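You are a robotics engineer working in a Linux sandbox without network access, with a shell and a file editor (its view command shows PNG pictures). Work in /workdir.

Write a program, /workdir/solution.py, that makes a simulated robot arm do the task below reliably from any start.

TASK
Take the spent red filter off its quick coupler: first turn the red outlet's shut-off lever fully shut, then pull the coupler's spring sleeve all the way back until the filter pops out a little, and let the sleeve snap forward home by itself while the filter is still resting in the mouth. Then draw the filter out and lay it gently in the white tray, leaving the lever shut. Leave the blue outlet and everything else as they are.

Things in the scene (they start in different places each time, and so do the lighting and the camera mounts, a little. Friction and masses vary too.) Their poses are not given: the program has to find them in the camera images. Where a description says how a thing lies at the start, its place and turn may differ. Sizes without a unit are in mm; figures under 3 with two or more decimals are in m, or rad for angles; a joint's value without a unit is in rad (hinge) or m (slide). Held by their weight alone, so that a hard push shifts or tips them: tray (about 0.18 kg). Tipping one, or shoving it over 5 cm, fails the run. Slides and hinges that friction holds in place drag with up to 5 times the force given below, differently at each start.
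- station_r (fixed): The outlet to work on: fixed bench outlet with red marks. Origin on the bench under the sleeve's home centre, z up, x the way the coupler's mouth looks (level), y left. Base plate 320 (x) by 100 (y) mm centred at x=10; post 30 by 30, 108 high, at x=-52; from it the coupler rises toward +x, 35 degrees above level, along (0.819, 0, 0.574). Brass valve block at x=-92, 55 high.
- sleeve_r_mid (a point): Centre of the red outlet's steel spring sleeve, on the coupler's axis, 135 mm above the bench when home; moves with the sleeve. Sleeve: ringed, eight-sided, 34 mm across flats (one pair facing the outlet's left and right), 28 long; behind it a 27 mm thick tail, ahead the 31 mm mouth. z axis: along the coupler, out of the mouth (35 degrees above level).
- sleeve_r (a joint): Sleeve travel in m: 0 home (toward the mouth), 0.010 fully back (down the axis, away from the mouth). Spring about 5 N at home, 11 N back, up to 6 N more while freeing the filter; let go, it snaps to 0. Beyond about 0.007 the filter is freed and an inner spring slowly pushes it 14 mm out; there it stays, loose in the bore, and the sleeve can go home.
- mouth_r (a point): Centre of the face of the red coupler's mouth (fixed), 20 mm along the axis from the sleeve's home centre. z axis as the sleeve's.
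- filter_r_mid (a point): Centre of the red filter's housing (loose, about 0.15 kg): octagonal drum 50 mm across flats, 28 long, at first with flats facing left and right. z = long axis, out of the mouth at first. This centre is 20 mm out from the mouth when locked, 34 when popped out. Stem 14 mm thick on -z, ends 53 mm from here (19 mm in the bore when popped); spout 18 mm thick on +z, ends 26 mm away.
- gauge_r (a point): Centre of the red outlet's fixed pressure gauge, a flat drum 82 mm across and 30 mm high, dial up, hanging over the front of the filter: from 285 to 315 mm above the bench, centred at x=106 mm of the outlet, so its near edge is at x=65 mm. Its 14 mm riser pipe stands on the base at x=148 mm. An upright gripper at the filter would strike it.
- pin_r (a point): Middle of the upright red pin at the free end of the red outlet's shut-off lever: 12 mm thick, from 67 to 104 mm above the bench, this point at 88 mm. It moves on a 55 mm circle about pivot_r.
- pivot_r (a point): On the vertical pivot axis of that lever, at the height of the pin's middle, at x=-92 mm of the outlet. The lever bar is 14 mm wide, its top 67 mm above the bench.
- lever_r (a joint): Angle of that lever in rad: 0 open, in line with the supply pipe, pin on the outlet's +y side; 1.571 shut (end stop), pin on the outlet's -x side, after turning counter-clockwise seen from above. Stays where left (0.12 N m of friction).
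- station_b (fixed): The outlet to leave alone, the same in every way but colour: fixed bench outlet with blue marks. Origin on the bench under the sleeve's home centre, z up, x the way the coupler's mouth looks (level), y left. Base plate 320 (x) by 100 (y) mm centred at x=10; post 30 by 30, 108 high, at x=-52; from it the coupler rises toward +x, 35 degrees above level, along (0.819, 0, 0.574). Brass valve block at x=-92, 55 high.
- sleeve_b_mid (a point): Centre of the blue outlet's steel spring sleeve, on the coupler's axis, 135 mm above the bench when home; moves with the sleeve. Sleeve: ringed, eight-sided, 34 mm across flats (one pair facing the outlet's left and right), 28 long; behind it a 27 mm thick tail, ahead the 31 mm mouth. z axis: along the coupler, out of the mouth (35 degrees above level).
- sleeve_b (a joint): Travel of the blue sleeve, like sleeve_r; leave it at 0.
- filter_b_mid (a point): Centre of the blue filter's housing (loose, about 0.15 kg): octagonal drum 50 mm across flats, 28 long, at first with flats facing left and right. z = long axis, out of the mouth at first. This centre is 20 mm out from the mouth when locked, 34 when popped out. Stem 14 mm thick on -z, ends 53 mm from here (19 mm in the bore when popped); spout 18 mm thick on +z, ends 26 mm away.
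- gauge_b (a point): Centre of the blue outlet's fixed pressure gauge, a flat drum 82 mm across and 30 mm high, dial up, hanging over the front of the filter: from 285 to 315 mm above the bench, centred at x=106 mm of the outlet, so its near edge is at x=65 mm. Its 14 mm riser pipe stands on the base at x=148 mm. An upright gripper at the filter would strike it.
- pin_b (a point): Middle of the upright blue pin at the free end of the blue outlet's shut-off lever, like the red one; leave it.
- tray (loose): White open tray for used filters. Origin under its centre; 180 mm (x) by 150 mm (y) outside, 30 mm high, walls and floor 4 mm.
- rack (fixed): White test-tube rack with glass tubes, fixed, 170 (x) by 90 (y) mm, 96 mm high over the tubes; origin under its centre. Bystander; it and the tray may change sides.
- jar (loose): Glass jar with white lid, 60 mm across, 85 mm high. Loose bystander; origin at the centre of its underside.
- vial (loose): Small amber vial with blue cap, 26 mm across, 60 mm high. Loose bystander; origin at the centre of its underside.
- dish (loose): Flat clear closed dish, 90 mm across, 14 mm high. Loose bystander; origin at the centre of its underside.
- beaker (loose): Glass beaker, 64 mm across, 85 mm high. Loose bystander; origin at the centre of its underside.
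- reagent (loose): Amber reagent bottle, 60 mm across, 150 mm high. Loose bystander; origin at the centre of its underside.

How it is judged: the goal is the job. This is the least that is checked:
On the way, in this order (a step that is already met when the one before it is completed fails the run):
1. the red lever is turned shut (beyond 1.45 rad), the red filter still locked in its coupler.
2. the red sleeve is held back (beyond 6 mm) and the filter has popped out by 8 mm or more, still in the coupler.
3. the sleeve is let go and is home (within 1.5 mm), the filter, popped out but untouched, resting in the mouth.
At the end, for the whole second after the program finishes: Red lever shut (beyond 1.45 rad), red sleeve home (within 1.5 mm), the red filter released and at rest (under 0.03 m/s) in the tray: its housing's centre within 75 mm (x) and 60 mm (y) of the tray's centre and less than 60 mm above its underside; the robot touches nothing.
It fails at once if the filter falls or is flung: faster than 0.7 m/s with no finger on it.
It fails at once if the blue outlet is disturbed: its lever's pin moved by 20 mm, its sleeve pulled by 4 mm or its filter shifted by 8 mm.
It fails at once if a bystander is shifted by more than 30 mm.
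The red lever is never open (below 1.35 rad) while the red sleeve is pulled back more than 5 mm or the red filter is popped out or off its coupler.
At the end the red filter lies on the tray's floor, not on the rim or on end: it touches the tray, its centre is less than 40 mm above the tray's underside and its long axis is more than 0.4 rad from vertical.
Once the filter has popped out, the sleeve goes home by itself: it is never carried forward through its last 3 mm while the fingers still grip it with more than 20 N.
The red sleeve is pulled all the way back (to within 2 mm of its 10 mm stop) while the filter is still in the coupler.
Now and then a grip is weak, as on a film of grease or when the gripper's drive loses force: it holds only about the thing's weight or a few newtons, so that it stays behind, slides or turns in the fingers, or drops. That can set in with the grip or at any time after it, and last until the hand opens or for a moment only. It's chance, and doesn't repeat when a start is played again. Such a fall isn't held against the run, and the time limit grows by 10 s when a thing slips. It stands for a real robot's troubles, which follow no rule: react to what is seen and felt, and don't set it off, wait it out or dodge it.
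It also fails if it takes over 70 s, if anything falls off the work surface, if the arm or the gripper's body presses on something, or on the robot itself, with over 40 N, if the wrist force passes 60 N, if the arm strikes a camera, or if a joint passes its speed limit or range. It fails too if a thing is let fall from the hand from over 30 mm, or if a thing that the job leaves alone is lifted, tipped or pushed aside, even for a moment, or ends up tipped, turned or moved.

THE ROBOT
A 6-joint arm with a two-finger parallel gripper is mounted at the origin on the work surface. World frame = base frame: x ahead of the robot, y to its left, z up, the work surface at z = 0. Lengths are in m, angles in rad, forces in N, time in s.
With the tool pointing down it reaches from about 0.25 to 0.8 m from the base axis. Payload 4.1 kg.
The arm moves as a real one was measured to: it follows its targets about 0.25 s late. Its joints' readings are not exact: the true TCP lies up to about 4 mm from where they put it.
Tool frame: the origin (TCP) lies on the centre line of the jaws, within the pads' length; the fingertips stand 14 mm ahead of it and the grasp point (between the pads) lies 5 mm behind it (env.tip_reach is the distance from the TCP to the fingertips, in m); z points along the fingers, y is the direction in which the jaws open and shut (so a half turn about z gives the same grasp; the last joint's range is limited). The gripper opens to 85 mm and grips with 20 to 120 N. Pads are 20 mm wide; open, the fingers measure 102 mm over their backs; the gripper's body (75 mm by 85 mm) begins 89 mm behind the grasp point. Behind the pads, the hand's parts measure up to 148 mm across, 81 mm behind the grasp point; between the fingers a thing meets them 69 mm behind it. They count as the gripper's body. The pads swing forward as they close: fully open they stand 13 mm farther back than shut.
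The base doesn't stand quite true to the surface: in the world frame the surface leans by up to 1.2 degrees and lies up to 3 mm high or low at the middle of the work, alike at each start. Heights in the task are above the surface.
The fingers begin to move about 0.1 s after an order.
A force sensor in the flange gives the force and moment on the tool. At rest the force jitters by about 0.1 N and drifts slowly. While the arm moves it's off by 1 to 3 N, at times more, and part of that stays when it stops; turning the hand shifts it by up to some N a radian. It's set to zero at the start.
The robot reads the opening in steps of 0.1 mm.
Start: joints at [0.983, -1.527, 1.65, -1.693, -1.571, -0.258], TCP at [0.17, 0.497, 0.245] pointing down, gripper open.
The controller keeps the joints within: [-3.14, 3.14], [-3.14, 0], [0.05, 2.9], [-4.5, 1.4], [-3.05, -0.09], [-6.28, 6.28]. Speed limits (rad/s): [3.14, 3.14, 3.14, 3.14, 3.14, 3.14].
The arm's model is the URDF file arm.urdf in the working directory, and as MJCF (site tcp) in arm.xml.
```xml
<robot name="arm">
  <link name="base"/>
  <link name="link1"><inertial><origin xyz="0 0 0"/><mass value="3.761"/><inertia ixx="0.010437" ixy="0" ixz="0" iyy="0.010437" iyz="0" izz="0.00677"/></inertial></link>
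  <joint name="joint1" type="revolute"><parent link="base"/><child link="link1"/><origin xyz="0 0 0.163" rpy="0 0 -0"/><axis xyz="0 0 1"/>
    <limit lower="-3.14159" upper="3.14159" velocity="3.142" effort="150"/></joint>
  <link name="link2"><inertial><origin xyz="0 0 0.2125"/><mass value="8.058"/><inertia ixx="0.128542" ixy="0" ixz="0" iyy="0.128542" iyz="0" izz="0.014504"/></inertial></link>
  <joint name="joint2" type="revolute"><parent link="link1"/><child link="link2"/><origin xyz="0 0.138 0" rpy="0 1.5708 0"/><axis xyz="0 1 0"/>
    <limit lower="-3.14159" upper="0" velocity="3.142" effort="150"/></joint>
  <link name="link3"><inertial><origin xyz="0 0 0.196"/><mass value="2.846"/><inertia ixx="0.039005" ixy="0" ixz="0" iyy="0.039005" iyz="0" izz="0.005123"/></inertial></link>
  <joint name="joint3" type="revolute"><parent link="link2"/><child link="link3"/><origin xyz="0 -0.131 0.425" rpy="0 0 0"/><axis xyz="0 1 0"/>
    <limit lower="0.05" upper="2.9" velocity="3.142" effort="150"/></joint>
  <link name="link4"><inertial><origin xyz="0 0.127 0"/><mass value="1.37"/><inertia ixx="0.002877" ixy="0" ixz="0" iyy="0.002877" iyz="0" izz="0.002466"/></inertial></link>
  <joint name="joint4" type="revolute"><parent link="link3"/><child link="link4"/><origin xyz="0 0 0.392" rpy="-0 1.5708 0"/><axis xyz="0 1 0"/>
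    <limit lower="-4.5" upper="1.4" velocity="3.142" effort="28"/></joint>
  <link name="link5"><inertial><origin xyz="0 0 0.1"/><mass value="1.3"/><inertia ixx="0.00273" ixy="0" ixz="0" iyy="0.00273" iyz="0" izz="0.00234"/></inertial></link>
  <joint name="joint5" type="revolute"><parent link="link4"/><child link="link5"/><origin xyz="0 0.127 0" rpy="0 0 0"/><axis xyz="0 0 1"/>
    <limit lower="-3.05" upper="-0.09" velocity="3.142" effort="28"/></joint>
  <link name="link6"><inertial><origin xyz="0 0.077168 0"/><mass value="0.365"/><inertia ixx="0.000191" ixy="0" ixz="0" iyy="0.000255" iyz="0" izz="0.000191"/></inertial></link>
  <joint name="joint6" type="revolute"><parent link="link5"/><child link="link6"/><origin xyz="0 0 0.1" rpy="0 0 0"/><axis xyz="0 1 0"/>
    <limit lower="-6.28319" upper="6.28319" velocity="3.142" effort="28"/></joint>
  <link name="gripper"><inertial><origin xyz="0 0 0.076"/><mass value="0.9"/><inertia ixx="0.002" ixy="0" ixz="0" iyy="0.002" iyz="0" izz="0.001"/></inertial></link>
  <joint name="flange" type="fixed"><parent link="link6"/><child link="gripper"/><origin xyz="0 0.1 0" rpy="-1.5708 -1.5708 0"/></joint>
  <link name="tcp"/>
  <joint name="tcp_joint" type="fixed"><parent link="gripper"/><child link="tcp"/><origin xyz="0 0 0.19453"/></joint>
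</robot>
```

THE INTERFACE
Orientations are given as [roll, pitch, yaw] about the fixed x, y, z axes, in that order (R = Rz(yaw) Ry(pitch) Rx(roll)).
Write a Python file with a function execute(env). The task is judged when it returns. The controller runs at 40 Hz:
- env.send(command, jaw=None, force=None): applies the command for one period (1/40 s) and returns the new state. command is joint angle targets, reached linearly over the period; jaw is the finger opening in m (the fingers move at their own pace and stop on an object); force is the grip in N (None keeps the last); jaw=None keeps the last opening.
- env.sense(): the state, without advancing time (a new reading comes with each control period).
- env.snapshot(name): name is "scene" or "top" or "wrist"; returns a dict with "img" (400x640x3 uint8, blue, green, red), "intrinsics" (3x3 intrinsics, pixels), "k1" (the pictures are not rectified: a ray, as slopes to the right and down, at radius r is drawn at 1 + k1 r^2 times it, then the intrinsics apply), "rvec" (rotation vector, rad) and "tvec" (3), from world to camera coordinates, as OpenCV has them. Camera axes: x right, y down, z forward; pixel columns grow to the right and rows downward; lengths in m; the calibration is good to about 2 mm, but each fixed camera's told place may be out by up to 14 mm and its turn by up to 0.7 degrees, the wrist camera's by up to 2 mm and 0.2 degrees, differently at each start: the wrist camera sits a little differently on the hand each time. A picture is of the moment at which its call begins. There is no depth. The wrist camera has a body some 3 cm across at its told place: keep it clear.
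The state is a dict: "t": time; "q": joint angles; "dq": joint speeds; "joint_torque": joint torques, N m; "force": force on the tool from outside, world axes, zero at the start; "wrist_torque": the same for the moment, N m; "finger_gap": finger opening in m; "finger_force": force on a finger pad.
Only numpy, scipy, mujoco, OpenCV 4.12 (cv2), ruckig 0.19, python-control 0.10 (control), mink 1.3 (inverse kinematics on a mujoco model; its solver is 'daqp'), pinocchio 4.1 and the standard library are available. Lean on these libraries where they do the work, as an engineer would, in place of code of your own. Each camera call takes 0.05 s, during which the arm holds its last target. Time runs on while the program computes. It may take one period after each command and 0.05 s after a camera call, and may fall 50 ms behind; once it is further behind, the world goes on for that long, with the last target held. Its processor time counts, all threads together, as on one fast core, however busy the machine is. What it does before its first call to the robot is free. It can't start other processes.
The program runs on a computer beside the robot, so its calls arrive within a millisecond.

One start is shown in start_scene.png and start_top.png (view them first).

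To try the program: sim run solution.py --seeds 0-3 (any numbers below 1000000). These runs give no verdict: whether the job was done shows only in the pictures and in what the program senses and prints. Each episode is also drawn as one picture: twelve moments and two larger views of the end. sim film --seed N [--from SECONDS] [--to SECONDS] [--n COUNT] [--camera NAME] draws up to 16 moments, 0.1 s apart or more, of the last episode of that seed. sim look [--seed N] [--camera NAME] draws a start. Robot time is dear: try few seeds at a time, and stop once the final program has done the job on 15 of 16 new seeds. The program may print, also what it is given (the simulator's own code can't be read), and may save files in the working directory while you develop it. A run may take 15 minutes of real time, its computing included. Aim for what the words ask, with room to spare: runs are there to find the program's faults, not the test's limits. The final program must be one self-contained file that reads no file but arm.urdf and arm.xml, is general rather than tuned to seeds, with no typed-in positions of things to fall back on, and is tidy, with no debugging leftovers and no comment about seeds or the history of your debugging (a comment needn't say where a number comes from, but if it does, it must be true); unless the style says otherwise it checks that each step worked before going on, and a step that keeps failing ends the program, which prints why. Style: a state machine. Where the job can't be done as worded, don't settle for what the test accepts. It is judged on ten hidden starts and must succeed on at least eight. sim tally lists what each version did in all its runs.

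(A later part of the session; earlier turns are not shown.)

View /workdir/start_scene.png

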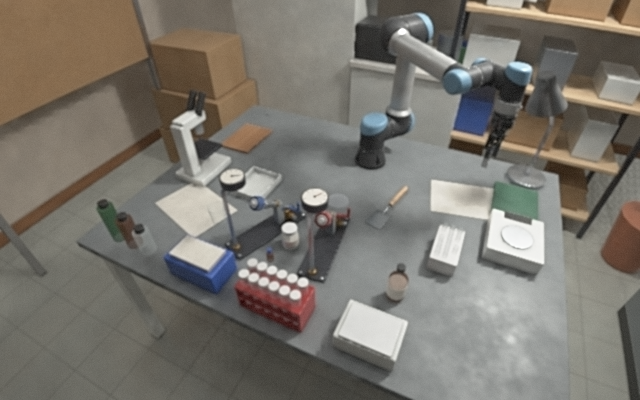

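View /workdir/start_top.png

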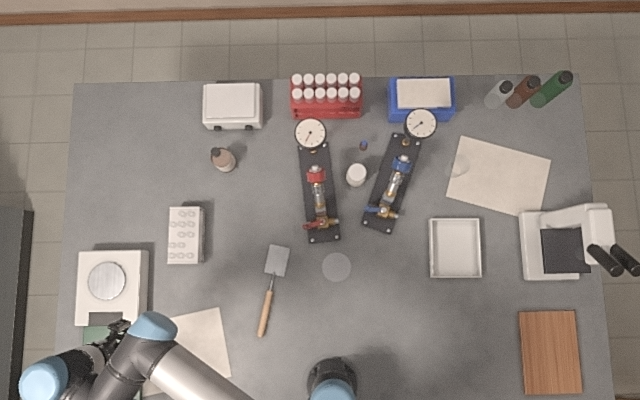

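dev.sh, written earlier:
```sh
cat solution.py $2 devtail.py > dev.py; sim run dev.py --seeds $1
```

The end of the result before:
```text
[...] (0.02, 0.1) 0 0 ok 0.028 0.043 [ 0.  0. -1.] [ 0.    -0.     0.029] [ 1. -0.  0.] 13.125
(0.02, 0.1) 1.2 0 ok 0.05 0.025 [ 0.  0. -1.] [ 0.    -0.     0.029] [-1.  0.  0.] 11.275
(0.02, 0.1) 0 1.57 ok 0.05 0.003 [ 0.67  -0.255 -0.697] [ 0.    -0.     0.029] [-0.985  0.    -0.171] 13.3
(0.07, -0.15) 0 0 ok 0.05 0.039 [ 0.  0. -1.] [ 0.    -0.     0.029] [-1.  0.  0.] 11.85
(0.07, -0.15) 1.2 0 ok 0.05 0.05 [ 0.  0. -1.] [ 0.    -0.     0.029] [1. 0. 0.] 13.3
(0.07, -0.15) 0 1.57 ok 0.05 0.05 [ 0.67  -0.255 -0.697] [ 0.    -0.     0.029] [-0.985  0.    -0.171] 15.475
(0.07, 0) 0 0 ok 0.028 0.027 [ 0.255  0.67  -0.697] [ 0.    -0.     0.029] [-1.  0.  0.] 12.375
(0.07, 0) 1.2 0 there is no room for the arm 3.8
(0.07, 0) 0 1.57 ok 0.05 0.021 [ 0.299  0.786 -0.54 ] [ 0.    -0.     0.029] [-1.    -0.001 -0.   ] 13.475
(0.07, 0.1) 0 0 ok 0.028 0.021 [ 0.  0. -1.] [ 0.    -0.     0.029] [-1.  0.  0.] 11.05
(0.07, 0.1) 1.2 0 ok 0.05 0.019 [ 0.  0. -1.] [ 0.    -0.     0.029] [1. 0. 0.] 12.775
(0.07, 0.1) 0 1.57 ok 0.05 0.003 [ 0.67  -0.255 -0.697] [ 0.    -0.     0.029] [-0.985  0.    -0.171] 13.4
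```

```bash
cd /workdir; sh dev.sh 7-8 inject.py | grep -v -e travel -e 'spot [rb]' -e 'DBG lever' -e outlet -e along
```

```text
seed 7: ran (60.93 s, 0.95 s of it while the program computed)
  peaks (forces smoothed over 0.04 s; joint_speed as a share of its limit): {'wrist_N': 26.42, 'joint_speed': 0.62}
  printed:
      0.0 s  survey
      0.0 s  locate_tray
    DBG tray [0.5235 0.2535 0.    ] [0.5185 0.2604 0.    ] 0.07330311834812164
    DBG [ 0.5687 -0.1783 -0.0062] [0.5597 0.0539 0.    ] -0.36343580526449526 -0.1047197551196598
      7.2 s  shut_lever
     14.8 s  check_lever
     15.4 s  pull_sleeve
    DBG side -0.0031873659161296072
     22.0 s  check_sleeve
     23.9 s  grasp_filter
     26.6 s  draw_filter
    INJECT draw_filter 85
     29.9 s  carry
    DBG held [-0.0015 -0.0041  0.0069  0.3484] 12.93393518117697 0.0
             the filter is no longer in the hand
     29.9 s  find_filter
    DBG spot [ 0.6228 -0.2023  0.025 ]
    DBG loose [ 0.608  -0.1946  0.0274 -0.3831  0.0442] [0.42, 1.53, 0.42, 1.63]
    DBG loose [ 0.6088 -0.1934  0.0319 -0.3848  0.0111] [0.58, 1.72, 0.58, 2.08]
    DBG loose [ 0.6089 -0.1935  0.0306 -0.3899  0.0343] [0.73, 1.44, 0.74, 1.54]
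     39.6 s  pick_filter
    DBG pick [ 0.2681  0.6654 -0.6967] [0.2604 0.6462 0.7174] 0.028 0.028732641389884333
    DBG loose [ 0.608  -0.1933  0.0324 -0.3925  0.0403] [0.48]
     49.6 s  carry
    DBG held [-0.0013 -0.0037  0.0104  0.1076] 2.144687460229698 58.82067819569656
    DBG gaps 0.05 0.05 [0.5219 0.2576 0.212 ] -1.0
     52.6 s  lay
    DBG held [-0.0054 -0.002   0.0048 -0.0147] 0.9651443453872524 58.79788946798868
    DBG lay [ 0.0002  0.     -0.008 ]
     58.9 s  check_tray
    DBG loose [ 0.5183  0.2588  0.0132 -0.1073 -0.0513] [0.31, 1.39, 1.59, 1.57]
     59.5 s  Done: the lever is shut and the filter lies in the tray.
    TAG 2194
seed 8: ran (59.24 s, 0.62 s of it while the program computed)
  peaks (forces smoothed over 0.04 s; joint_speed as a share of its limit): {'wrist_N': 26.49, 'joint_speed': 0.52}
  printed:
      0.0 s  survey
      0.0 s  locate_tray
    DBG tray [0.3833 0.2782 0.    ] [0.3802 0.2898 0.    ] 0.07321706414222717
    DBG [ 0.5522  0.1274 -0.0042] [ 0.5989 -0.1692  0.    ] 0.11646584891876119 0.0
      6.8 s  shut_lever
     14.5 s  check_lever
     15.1 s  pull_sleeve
    DBG side -0.0018491330763634392
     21.5 s  check_sleeve
     23.4 s  grasp_filter
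     26.2 s  draw_filter
    INJECT draw_filter 108
     29.4 s  carry
    DBG held [ 0.0097 -0.0005  0.0079  0.1694] 8.61586839345835 0.0
             the filter is no longer in the hand
     29.4 s  find_filter
    DBG spot [0.7112 0.0302 0.025 ]
    DBG loose [ 0.7122  0.042   0.0303 -0.8027  0.5188] [1.14, 1.35, 0.86, 1.11]
    DBG loose [ 0.7136  0.0415  0.0315 -0.0745  0.4051] [1.29, 1.54, 1.42, 1.47]
    DBG loose [ 0.7134  0.0419  0.029  -0.0711  1.5523] [0.64, 0.48, 0.57, 0.43]
     38.2 s  pick_filter
    DBG pick [ 0.542   0.4699 -0.6967] [0.5264 0.4564 0.7174] 0.05 0.027385365116945094
    DBG loose [ 0.7144  0.0421  0.0275 -0.1067  1.4931] [0.6]
     47.7 s  carry
    DBG held [ 0.0018 -0.0017 -0.0025  0.2016] 2.178274244483841 61.60835707043134
    DBG gaps 0.05 0.05 [0.3787 0.2894 0.1793] -0.8253356149096782
     51.7 s  lay
    DBG held [-0.     -0.0024  0.0002  0.051 ] 2.4552375846333505 61.72558717002698
    DBG lay [0.0001 0.0001 0.0025]
     57.1 s  check_tray
    DBG loose [0.3799 0.2869 0.0223 0.207  0.0326] [0.12, 1.29, 0.99, 1.25]
     57.8 s  Done: the lever is shut and the filter lies in the tray.
    TAG 6956
seed 7 drawn, picture: /workdir/pics/film_22_7.png
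seed 8 drawn, picture: /workdir/pics/film_22_8.png
2 run
```

View /workdir/pics/film_22_8.png

```bash
cd /workdir; grep -v '^\s*print(.DBG' solution.py | grep -v '# DBG' | sed -n '440,900p'
```

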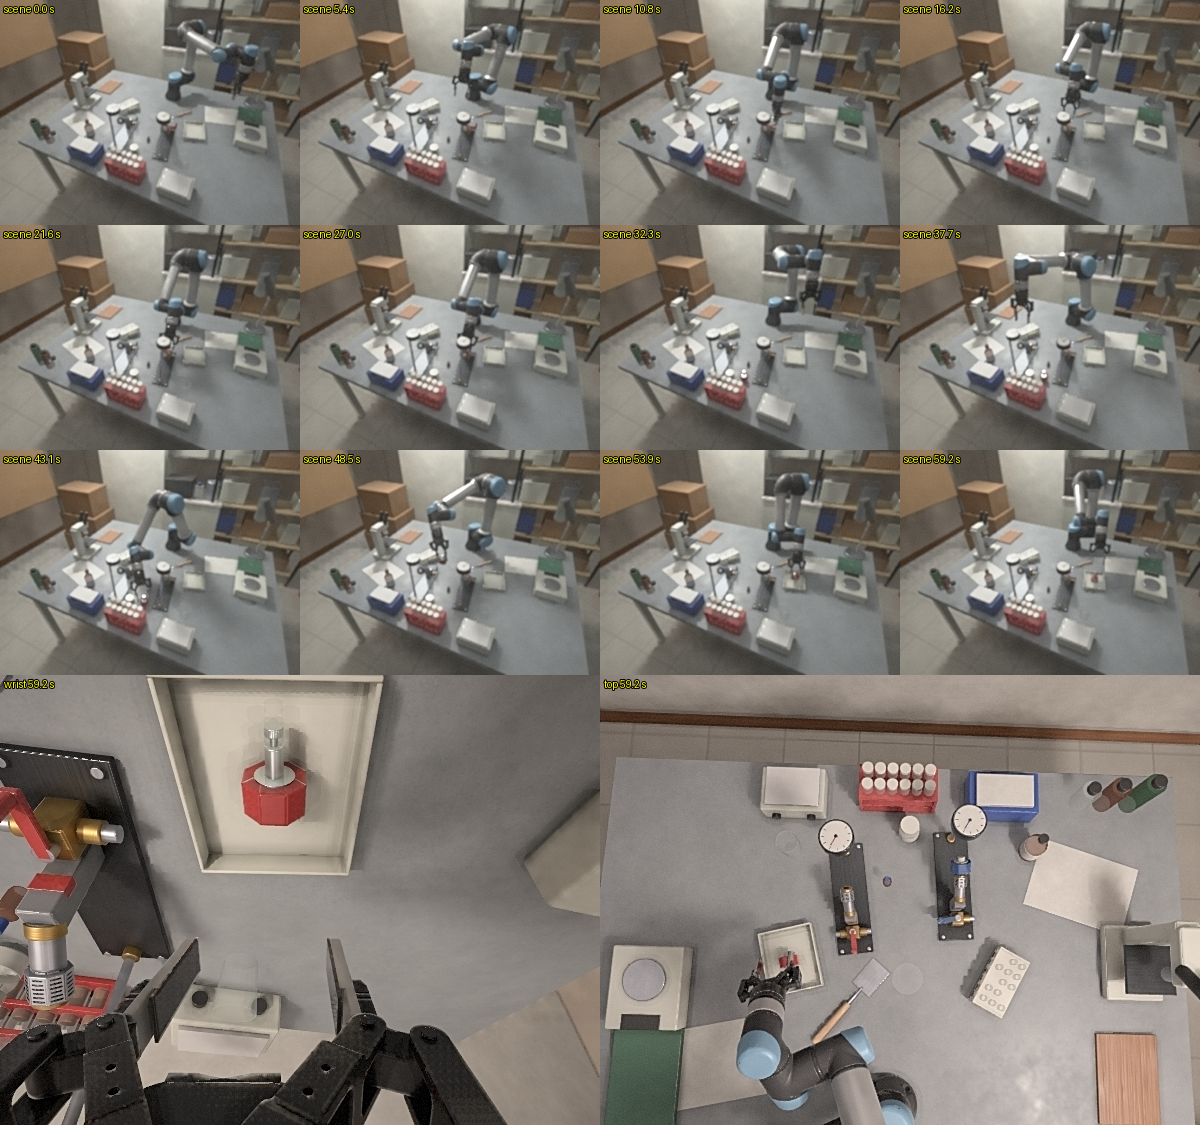

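```text

    def move(self, T, speed=0.3, via=(), until=None):
        """Move to T; returns True if `until()` stopped the move."""
        path = Path(self.target, T, via)
        return self.follow(path, path.length, speed, until) is not None

    def halt(self):
        """Draw the target back to where the arm is, which the target runs ahead of."""
        here = np.array(self.state["q"])
        self.target = self.measured()
        while np.abs(here - self.q).max() > 1e-9:
            self.q = self.q + np.clip(here - self.q, -2 * DT, 2 * DT)
            self.step()

    def rise(self, height):
        self.move(shifted(self.target, height * UP), 0.35)

    def back_off(self, distance, speed=0.3):
        self.move(self.target @ pose((0, 0, -distance)), speed)

    def open(self, gap):
        self.step(jaw=gap)
        for _ in range(40):
            if self.state["finger_gap"] > gap - 0.002:
                return
            self.step()
        raise Trouble("the fingers do not open")

    def creep(self, direction, distance, speed, until):
        """Go slowly along a direction, giving way across it; returns True if `until()` stopped it."""
        for _ in range(round(distance / speed / DT)):
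            across = self.force() - direction * (self.force() @ direction)
            self.step(shifted(self.target, (speed * direction + GIVE * across) * DT))
            if until():
                return True
            self.guard()
        return False

    def firm(self):
        return self.state["finger_force"] > 0.5 * self.grip

    def grasp(self, width, grip):
        """Take hold of a thing of this width, opening and closing again if the grip is weak."""
        for _ in range(3):
            self.close_softly(width)
            self.step(jaw=0.0, grip=grip)
            self.wait(0.2)
            for _ in range(12):
                self.step(self.yielded())
            if abs(self.state["finger_gap"] - width) > 0.006:
                raise Trouble("the fingers closed on the wrong width")
            if self.firm():
                return
            print("         the grip is weak: gripping again")
            self.open(width + 0.012)
        raise Trouble("the grip stays weak")

    def close_softly(self, width):
        """Close slowly, letting the thing push the hand until it is centred."""
        jaw = min(self.state["finger_gap"], width + 0.014)
        self.step(jaw=jaw, grip=20)
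        for _ in range(100):
            if abs(self.force() @ self.target[:3, 1]) < 8:
                jaw -= 0.025 * DT
            self.step(self.yielded() if np.linalg.norm(self.force()) > 3 else None, jaw=jaw)
            if jaw < width - 0.005:
                break

    def yielded(self):
        """The target, moved to where outside forces have pushed the hand."""
        return pose(self.measured()[:3, 3], self.target[:3, :3])


class Room:
    """Clearance between an envelope of the robot and the outlets."""

    RANGE = 0.05

    def __init__(self, arm, outlets, camera_in_tool):
        self.arm = arm
        spec = mujoco.MjSpec.from_file("arm.xml")
        geom = mujoco.mjtGeom
        tcp = spec.site("tcp").pos

        def rod(body, kind, a, b, radius):
            fixed = body == spec.worldbody
            body.add_geom(type=kind, fromto=[*a, *b], size=[radius, 0, 0], margin=self.RANGE * fixed,
                          contype=int(fixed), conaffinity=int(not fixed))

        for link, a, b, radius in (
                ("link3", (0, 0, 0), (0, 0, 0.392), 0.045),
                ("link4", (0, -0.025, 0), (0, 0.127, 0), 0.045),
                ("link5", (0, 0, -0.02), (0, 0, 0.1), 0.045),
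                ("link6", (0, -0.025, 0), (0, 0.15, 0), 0.045),
                ("gripper", tcp + (0, -0.055, -0.085), tcp + (0, 0.055, -0.085), 0.022),
                ("gripper", (0, 0, 0), tcp + (0, 0, -0.125), 0.043),
                ("gripper", (0, 0, 0.02), tcp + camera_in_tool, 0.022),
                ("gripper", tcp + (0, -0.055, -0.07), tcp + (0, -0.035, 0), 0.012),
                ("gripper", tcp + (0, 0.055, -0.07), tcp + (0, 0.035, 0), 0.012)):
            rod(spec.body(link), geom.mjGEOM_CAPSULE, a, b, radius)
        for outlet, far_end in outlets:
            for a, b, radius in (
                    ((0.106, 0, 0.285), (0.106, 0, 0.315), 0.041),
                    ((0.148, 0, 0), (0.148, 0, 0.285), 0.008),
                    ((-0.052, 0, 0), (-0.052, 0, 0.11), 0.021),
                    ((-0.092, -0.055, 0.04), (-0.092, 0.055, 0.04), 0.022),
                    (apply(COUPLER, (0, 0, -0.06)), apply(COUPLER, (0, 0, far_end)), 0.02)):
                rod(spec.worldbody, geom.mjGEOM_CYLINDER, apply(outlet, a), apply(outlet, b), radius)
        self.model = spec.compile()
        self.data = mujoco.MjData(self.model)

    def gap(self, poses):
        """The least clearance over a run of tool poses; negative if one is out of reach."""
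        q, least = self.arm.q, self.RANGE
        for T in poses:
            q = self.arm.solve(T, q)
            if q is None:
                return -1.0
            self.data.qpos[:] = q
            mujoco.mj_kinematics(self.model, self.data)
            mujoco.mj_collision(self.model, self.data)
            least = min([least, *self.data.contact.dist])
        return least

    def choose(self, options, poses_of):
        """The first option that keeps a safe gap, or else the roomiest that is free."""
        best, best_gap = None, 0.002
        for option in options:
            gap = self.gap(poses_of(option))
            if gap >= SAFE_GAP:
                return option
            if gap > best_gap:
                best, best_gap = option, gap
        if best is None:
            raise Trouble("there is no room for the arm", NOWHERE)
        return best


# ---------------------------------------------------------------- the job

class Job:
    """The state machine. A state returns the next one, or raises Trouble."""

    def __init__(self, env):
        self.arm = Arm(env)
        self.park = pose((*self.arm.target[:2, 3], HIGH), self.arm.target[:3, :3])
        self.first_views = {}
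        self.tray_guesses = []
        self.red = self.blue = self.tray = self.room = None
        self.lever = 0.0
        self.side_error = 0.0    # of the camera, across the coupler, as felt on the sleeve
        self.sleeve_home = None  # a close view of the sleeve before it was touched
        self.loose = None        # where the filter lies, as parameters of `loose_pose`
        self.loose_views = []    # the pictures that say so
        self.held = None         # the filter's pose in the tool frame

    def run(self):
        # Where to go on after trouble; any other state is simply tried again.
        fallback = {self.shut_lever: self.check_lever, self.check_sleeve: self.pull_sleeve,
                    self.draw_filter: self.grasp_filter, self.check_tray: self.find_filter,
                    self.pick_filter: self.find_filter}
        tries = Counter()
        state, reason = self.survey, "its result does not last"
        while state:
            tries[state] += 1
            if tries[state] > MAX_TRIES:
                print(f"Stopped: {state.__name__} keeps failing ({reason}).")
                return
            print(f"{self.arm.state['t']:5.1f} s  {state.__name__}")
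            try:
                state = state()
            except Trouble as trouble:
                if trouble.go_to is NOWHERE:
                    print(f"Stopped in {state.__name__}: {trouble}.")
                    return
                print(f"         {trouble}")
                state, reason = trouble.go_to or fallback.get(state, state), trouble
        print(f"{self.arm.state['t']:5.1f} s  Done: the lever is shut and the filter lies in the tray.")

    # -- poses and measurements

    def overhead(self, T):
        """Control points for a path to T over the top of everything."""
        here, there = self.arm.target[:3, 3], T[:3, 3]
        return [(*here[:2], HIGH + 0.03)] * 2 + [(*there[:2], HIGH + 0.03)] * 2

    def fly(self, T):
        self.arm.move(T, 0.65, self.overhead(T))

    def at_coupler(self, along, back=0.0):
        """Tool pose square to the coupler with the pads around a point on its axis."""
        p = apply(COUPLER, (0, self.side_error, along))
        return self.red @ hand(p, 0, RISE) @ pose((0, 0, 0.005 - back))

    def at_lever(self, angle, height=0.090):
        """Upright tool pose astride the pin, the pushing pad touching it at this lever angle."""
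        return self.red @ pose(PIVOT, rot("z", angle)) @ hand((-PIN_PLAY, PIN_RADIUS, height), -np.pi / 2)

    def lay_pose(self):
        """Tool pose that has the held filter lying lengthwise on the tray's floor."""
        axis = self.held[:3, 2]
        crosswise = abs(axis[1]) > 0.7
        pitch = 0.0 if crosswise else np.arctan(-axis[2] / axis[0])
        yaws = heading(self.tray[:3, 0]) + np.array([0, np.pi]) + crosswise * np.pi / 2
        camera_heading = heading(self.tray[:2, 3]) + np.pi * (pitch > 0.3)  # keeps the wrist near
        yaws = sorted(yaws, key=lambda yaw: -np.cos(yaw - camera_heading))
        options = []
        for yaw, lean, x, y in itertools.product(yaws, (0, 0.3), (0, -0.018, 0.018), (0, 0.015, -0.015)):
            T = hand((0, 0, 0), yaw, np.clip(lean - pitch, -0.6, 0.6))
            spot = apply(self.tray, (x, y, TRAY_FLOOR + DRUM_WIDTH / 2))
            options.append(shifted(T, spot - apply(T, self.held[:3, 3])))
        return self.room.choose(options, lambda T: [shifted(T, h * UP) for h in (HOVER, HOVER / 2, 0)])

    def filter_along(self, view, expected=POPPED):
        """The filter's place along the coupler, or None if it is not seen on its axis."""
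        x, misfit = fit_red([view], lambda x, eye: [drum_part(self.red @ COUPLER @ pose(x), eye)],
                            (0, 0, expected), (0.0003, 0.001, 0.05), reach=100)
        return x[2] if misfit < 6 else None

    def lost(self):
        """Whether the fingers have shut on nothing. A grip that has weakened is tightened."""
        if not self.arm.firm() and self.arm.grip < 120:
            self.arm.step(grip=120)
        return self.arm.state["finger_gap"] < 0.008

    def check_hold(self):
        """Update the filter's pose in the hand from a picture; returns whether it is as grasped."""
        tool, view = self.arm.measured(), self.arm.look()

        def held(x):
            return pose(self.held[:3, 3] + x[:3], rot("y", x[3]) @ self.held[:3, :3])

        x, misfit = fit_red([view], lambda x, eye: [drum_part(tool @ held(x), eye)],
                            np.zeros(4), (0.01, 0.002, 0.005, 0.2))
        if self.lost() or (misfit > 4 and self.arm.state["finger_force"] < 0.2):
            raise Trouble("the filter is no longer in the hand", self.find_filter)
        moved = abs(x[3]) > 0.3 or np.linalg.norm(x[[0, 2]]) > 0.01
        if moved and misfit < 4:
            self.held = held(x)
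        return not moved and misfit < 4

    def let_go(self):
        """Note that the filter is out of the hand, most likely on the bench below it."""
        if self.held is not None:
            below = apply(self.arm.measured(), self.held[:3, 3])[:2]
            self.loose, self.held = np.array([*below, DRUM_WIDTH / 2, 0, 0]), None

    def grasps(self):
        """Ways to take the loose filter, best first, as (tool pose, width between the pads)."""
        centre, yaw, dip = self.loose[:3], self.loose[3], self.loose[4]

        def outward(turns):
            return sorted(yaw + turns, key=lambda a: -np.cos(a - heading(centre)))

        if abs(dip) > 0.8:
            return [(hand(centre, a, lean), DRUM_WIDTH)
                    for lean in (0.8, 1.0) for a in outward(np.arange(8) * np.pi / 4)]
        by_flats = [(hand(centre, a, lean) @ pose((0, 0, -0.001)), DRUM_WIDTH)
                    for lean in (0, 0.3, 0.6, -0.3) for a in outward(np.array([0, np.pi]))]
        # By the end faces the fingertips stop short of the stem and the spout.
        by_ends = [(hand(centre, a, lean) @ pose((0, 0, -0.026)), DRUM_LENGTH)
                   for lean in (0, 0.4, 0.8, 1.0) for a in outward(np.array([1, -1]) * np.pi / 2)]
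        return by_flats + by_ends

    def in_tray(self, x):
        """Whether a filter lies low in the tray with both ends inside the walls."""
        ends = apply(np.linalg.inv(self.tray) @ loose_pose(x), [(0, 0, -STEM_END), (0, 0, STEM_END)])
        return np.all(np.abs(ends[:, :2]) < TRAY_HALF + 0.003) and abs(x[4]) < 0.8

    # -- states

    def survey(self):
        self.first_views = {name: self.arm.look(name) for name in ("top", "scene")}
        top = self.first_views["top"]
        self.red, self.blue = spot_outlet(top, "red"), spot_outlet(top, "blue")
        middle = (self.red[:2, 3] + self.blue[:2, 3]) / 2
        self.tray_guesses = [T for _, T in spot_trays(top, middle, (0.3, 0.68), 0.0035)
                             if 0.25 < np.linalg.norm(T[:2, 3]) < 0.85]
        return self.locate_tray

    def locate_tray(self):
        if not self.tray_guesses:
            raise Trouble("the top camera shows no further tray")
        guess = self.tray_guesses.pop(0)[:3, 3]
        self.fly(hand(guess + HIGH * UP, heading(guess)) @ pose((-0.05, 0, 0)))
        self.arm.settle()
        score, self.tray = spot_trays(self.arm.look(), guess, (0.16, 0.16), 0.002)[0]
        if score < 0.025:
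            raise Trouble("the wrist camera shows no tray here")
        return self.locate_outlet

    def locate_outlet(self):
        arm, rough = self.arm, self.red
        side = np.sign((arm.target[:3, 3] - rough[:3, 3]) @ rough[:3, 1])
        self.fly(rough @ hand((-0.12, 0.07 * side, 0.28), 0, 0.30))
        arm.settle()
        views = [arm.look()]
        for y, z, lean in ((-0.07 * side, 0.28, 0.30), (0, 0.24, 0.38)):
            arm.move(rough @ hand((-0.12, y, z), 0, lean), 0.5)
            arm.settle()
            views.append(arm.look())

        def outlet(x):
            return rough @ pose(x[:3], Rotation.from_rotvec(x[3:6]).as_matrix())

        def parts(x, eye):
            T = outlet(x)
            return [drum_part(T @ COUPLER @ pose((0, 0, LOCKED)), eye), lever_part(T, x[6])]

        x, misfit = fit_red(views, parts, np.zeros(7), (0.05, 0.05, 0.02, 0.005, 0.005, 0.3, 1.0))
        if misfit < 5:
            self.red, self.lever = outlet(x), x[6]
            self.blue = shifted(self.blue, (self.red[:3, 3] - rough[:3, 3]) * (1, 1, 0))
        if misfit > 1.8:
            raise Trouble("the red outlet does not fit the wrist camera's pictures")
        self.room = Room(arm, [(self.red, 0.02), (self.blue, 0.066)],
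                         apply(np.linalg.inv(arm.measured()), views[-1].eye))
        return self.shut_lever

    def shut_lever(self):
        arm = self.arm

        def resistance():
            return arm.force() @ np.cross(UP, arm.target[:3, 0])

        def push(start, end, speed, limit):
            return arm.follow(lambda u: self.at_lever(start + u * (end - start)),
                              (end - start) * PIN_RADIUS, speed, lambda: resistance() > limit)

        start, near = self.lever - PIN_PLAY / PIN_RADIUS, SHUT - 0.08
        arm.step(jaw=0.012 + 2 * PIN_PLAY, grip=60)
        arm.move(self.at_lever(start, 0.135), 0.5)
        try:
            arm.move(self.at_lever(start), 0.12)
            arm.wait(0.2)
            arm.tare()
            if push(start, near, 0.045, 26) is None:
                push(near, SHUT + 0.22, 0.008, max(resistance(), 0) + 8)
            arm.halt()
        finally:
            arm.open(0.038)
            arm.rise(0.11)
        return self.check_lever

    def check_lever(self):
        self.arm.step(jaw=0.056)
        self.arm.settle()
        x, misfit = fit_red([self.arm.look()],
                            lambda x, eye: [lever_part(shifted(self.red, (*x[1:], 0)), x[0])],
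                            (SHUT, 0, 0), (1.0, 0.004, 0.004), reach=100)
        if misfit > 2.5:
            raise Trouble("the lever is not seen")
        self.lever = x[0]
        if self.lever < SHUT - 0.07:
            raise Trouble(f"the lever stands at {self.lever:.2f} rad", self.shut_lever)
        return self.pull_sleeve

    def pull_sleeve(self):
        arm = self.arm
        axis = (self.red @ COUPLER)[:3, 2]
        if self.sleeve_home is None:
            arm.move(self.at_coupler(0, 0.06), 0.4)
        arm.move(self.at_coupler(0), 0.14)
        arm.settle()
        arm.tare()
        self.sleeve_home = self.sleeve_home or arm.look()
        try:
            arm.grasp(0.034, 45)
            self.side_error = apply(np.linalg.inv(self.red), arm.target[:3, 3])[1]
            home = arm.measured()[:3, 3]

            def at_stop():
                return (home - arm.measured()[:3, 3]) @ axis > STROKE - 0.0015 and arm.force() @ axis > 16

            arm.creep(-axis, STROKE, 0.010, lambda: not arm.firm())
            if not arm.creep(-axis, 0.005, 0.004, lambda: at_stop() or not arm.firm()) or not arm.firm():
                raise Trouble("the sleeve slipped before its end stop")
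            arm.step(shifted(arm.target, 0.0007 * axis))  # most of the target's lead over the hand
            self.await_pop()
        finally:
            arm.open(0.062)
        return self.check_sleeve

    def await_pop(self):
        for _ in range(20):
            self.arm.wait(0.05)
            view = self.arm.look()
            travel = sleeve_travel(view, self.sleeve_home, self.red)
            if travel < STROKE - 0.002:
                raise Trouble("the sleeve is not held all the way back")
            if (self.filter_along(view) or 0) > POPPED - 0.003:
                return
        raise Trouble("the filter did not pop out")

    def check_sleeve(self):
        self.arm.wait(0.35)
        view = self.arm.look()
        if sleeve_travel(view, self.sleeve_home, self.red) > 0.0015:
            raise Trouble("the sleeve did not snap home")
        if (self.filter_along(view) or 0) < POPPED - 0.004:
            raise Trouble("the filter is not resting popped out in the mouth")
        self.arm.step(jaw=0.072)
        self.arm.back_off(0.055)
        self.arm.move(self.at_coupler(POPPED, 0.055))
        return self.grasp_filter

    def grasp_filter(self):
        arm = self.arm
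        arm.open(0.072)
        arm.move(self.at_coupler(POPPED, 0.002), 0.14)
        arm.settle()
        along = self.filter_along(arm.look())
        if along is None:
            raise Trouble("the filter is not in the mouth", self.find_filter)
        if abs(along - POPPED) > 0.007:
            arm.move(self.at_coupler(along, 0.002), 0.05)
            arm.settle()
        arm.tare()
        arm.grasp(DRUM_WIDTH, 60)
        self.held = pose((0, 0, -0.003), rot("y", np.pi / 2))
        return self.draw_filter

    def draw_filter(self):
        """Draw in stages, so that a filter that stays behind is noticed while the bore holds it."""
        arm = self.arm
        axis = (self.red @ COUPLER)[:3, 2]
        start = arm.target
        first = self.filter_along(arm.look()) or POPPED
        for drawn in (0.009, IN_BORE + 0.011):
            arm.move(shifted(start, drawn * axis), 0.04)
            arm.settle()
            along = self.filter_along(arm.look(), first + drawn / 2)
            out = drawn if along is None else along - first
            if out < IN_BORE and (out < drawn - 0.004 or not arm.firm()):
                arm.move(shifted(arm.target, -out * axis), 0.03)
                arm.settle()
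                raise Trouble("the filter slips in the fingers")
        clear = arm.target
        seen_clear = along is not None and out > IN_BORE + 0.006
        if not seen_clear and arm.move(clear @ pose((0, 0, -0.006)), 0.015,
                                       until=lambda: np.linalg.norm(arm.force()) > 12):
            arm.move(shifted(clear, -0.01 * axis), 0.03)
            raise Trouble("the stem is still in the bore")
        arm.back_off(0.08, 0.25)
        return self.carry

    def carry(self):
        """Swing round behind the outlets, clear of the gauges, to over the tray."""
        arm = self.arm
        self.check_hold()
        over = shifted(self.lay_pose(), HOVER * UP)
        here, there = arm.target[:3, 3], over[:3, 3]
        routes = [[(*(here[:2] * k), z), (*(there[:2] * k), z)]
                  for z in (0.25, 0.5) for k in (0.7, 0.55, 0.85)]
        via = self.room.choose(routes, lambda via: Path(arm.target, over, via).poses())
        arm.move(over, 0.3, via, until=self.lost)
        return self.lay

    def lay(self):
        arm = self.arm
        margin = 0.022 if self.check_hold() else 0.05
```

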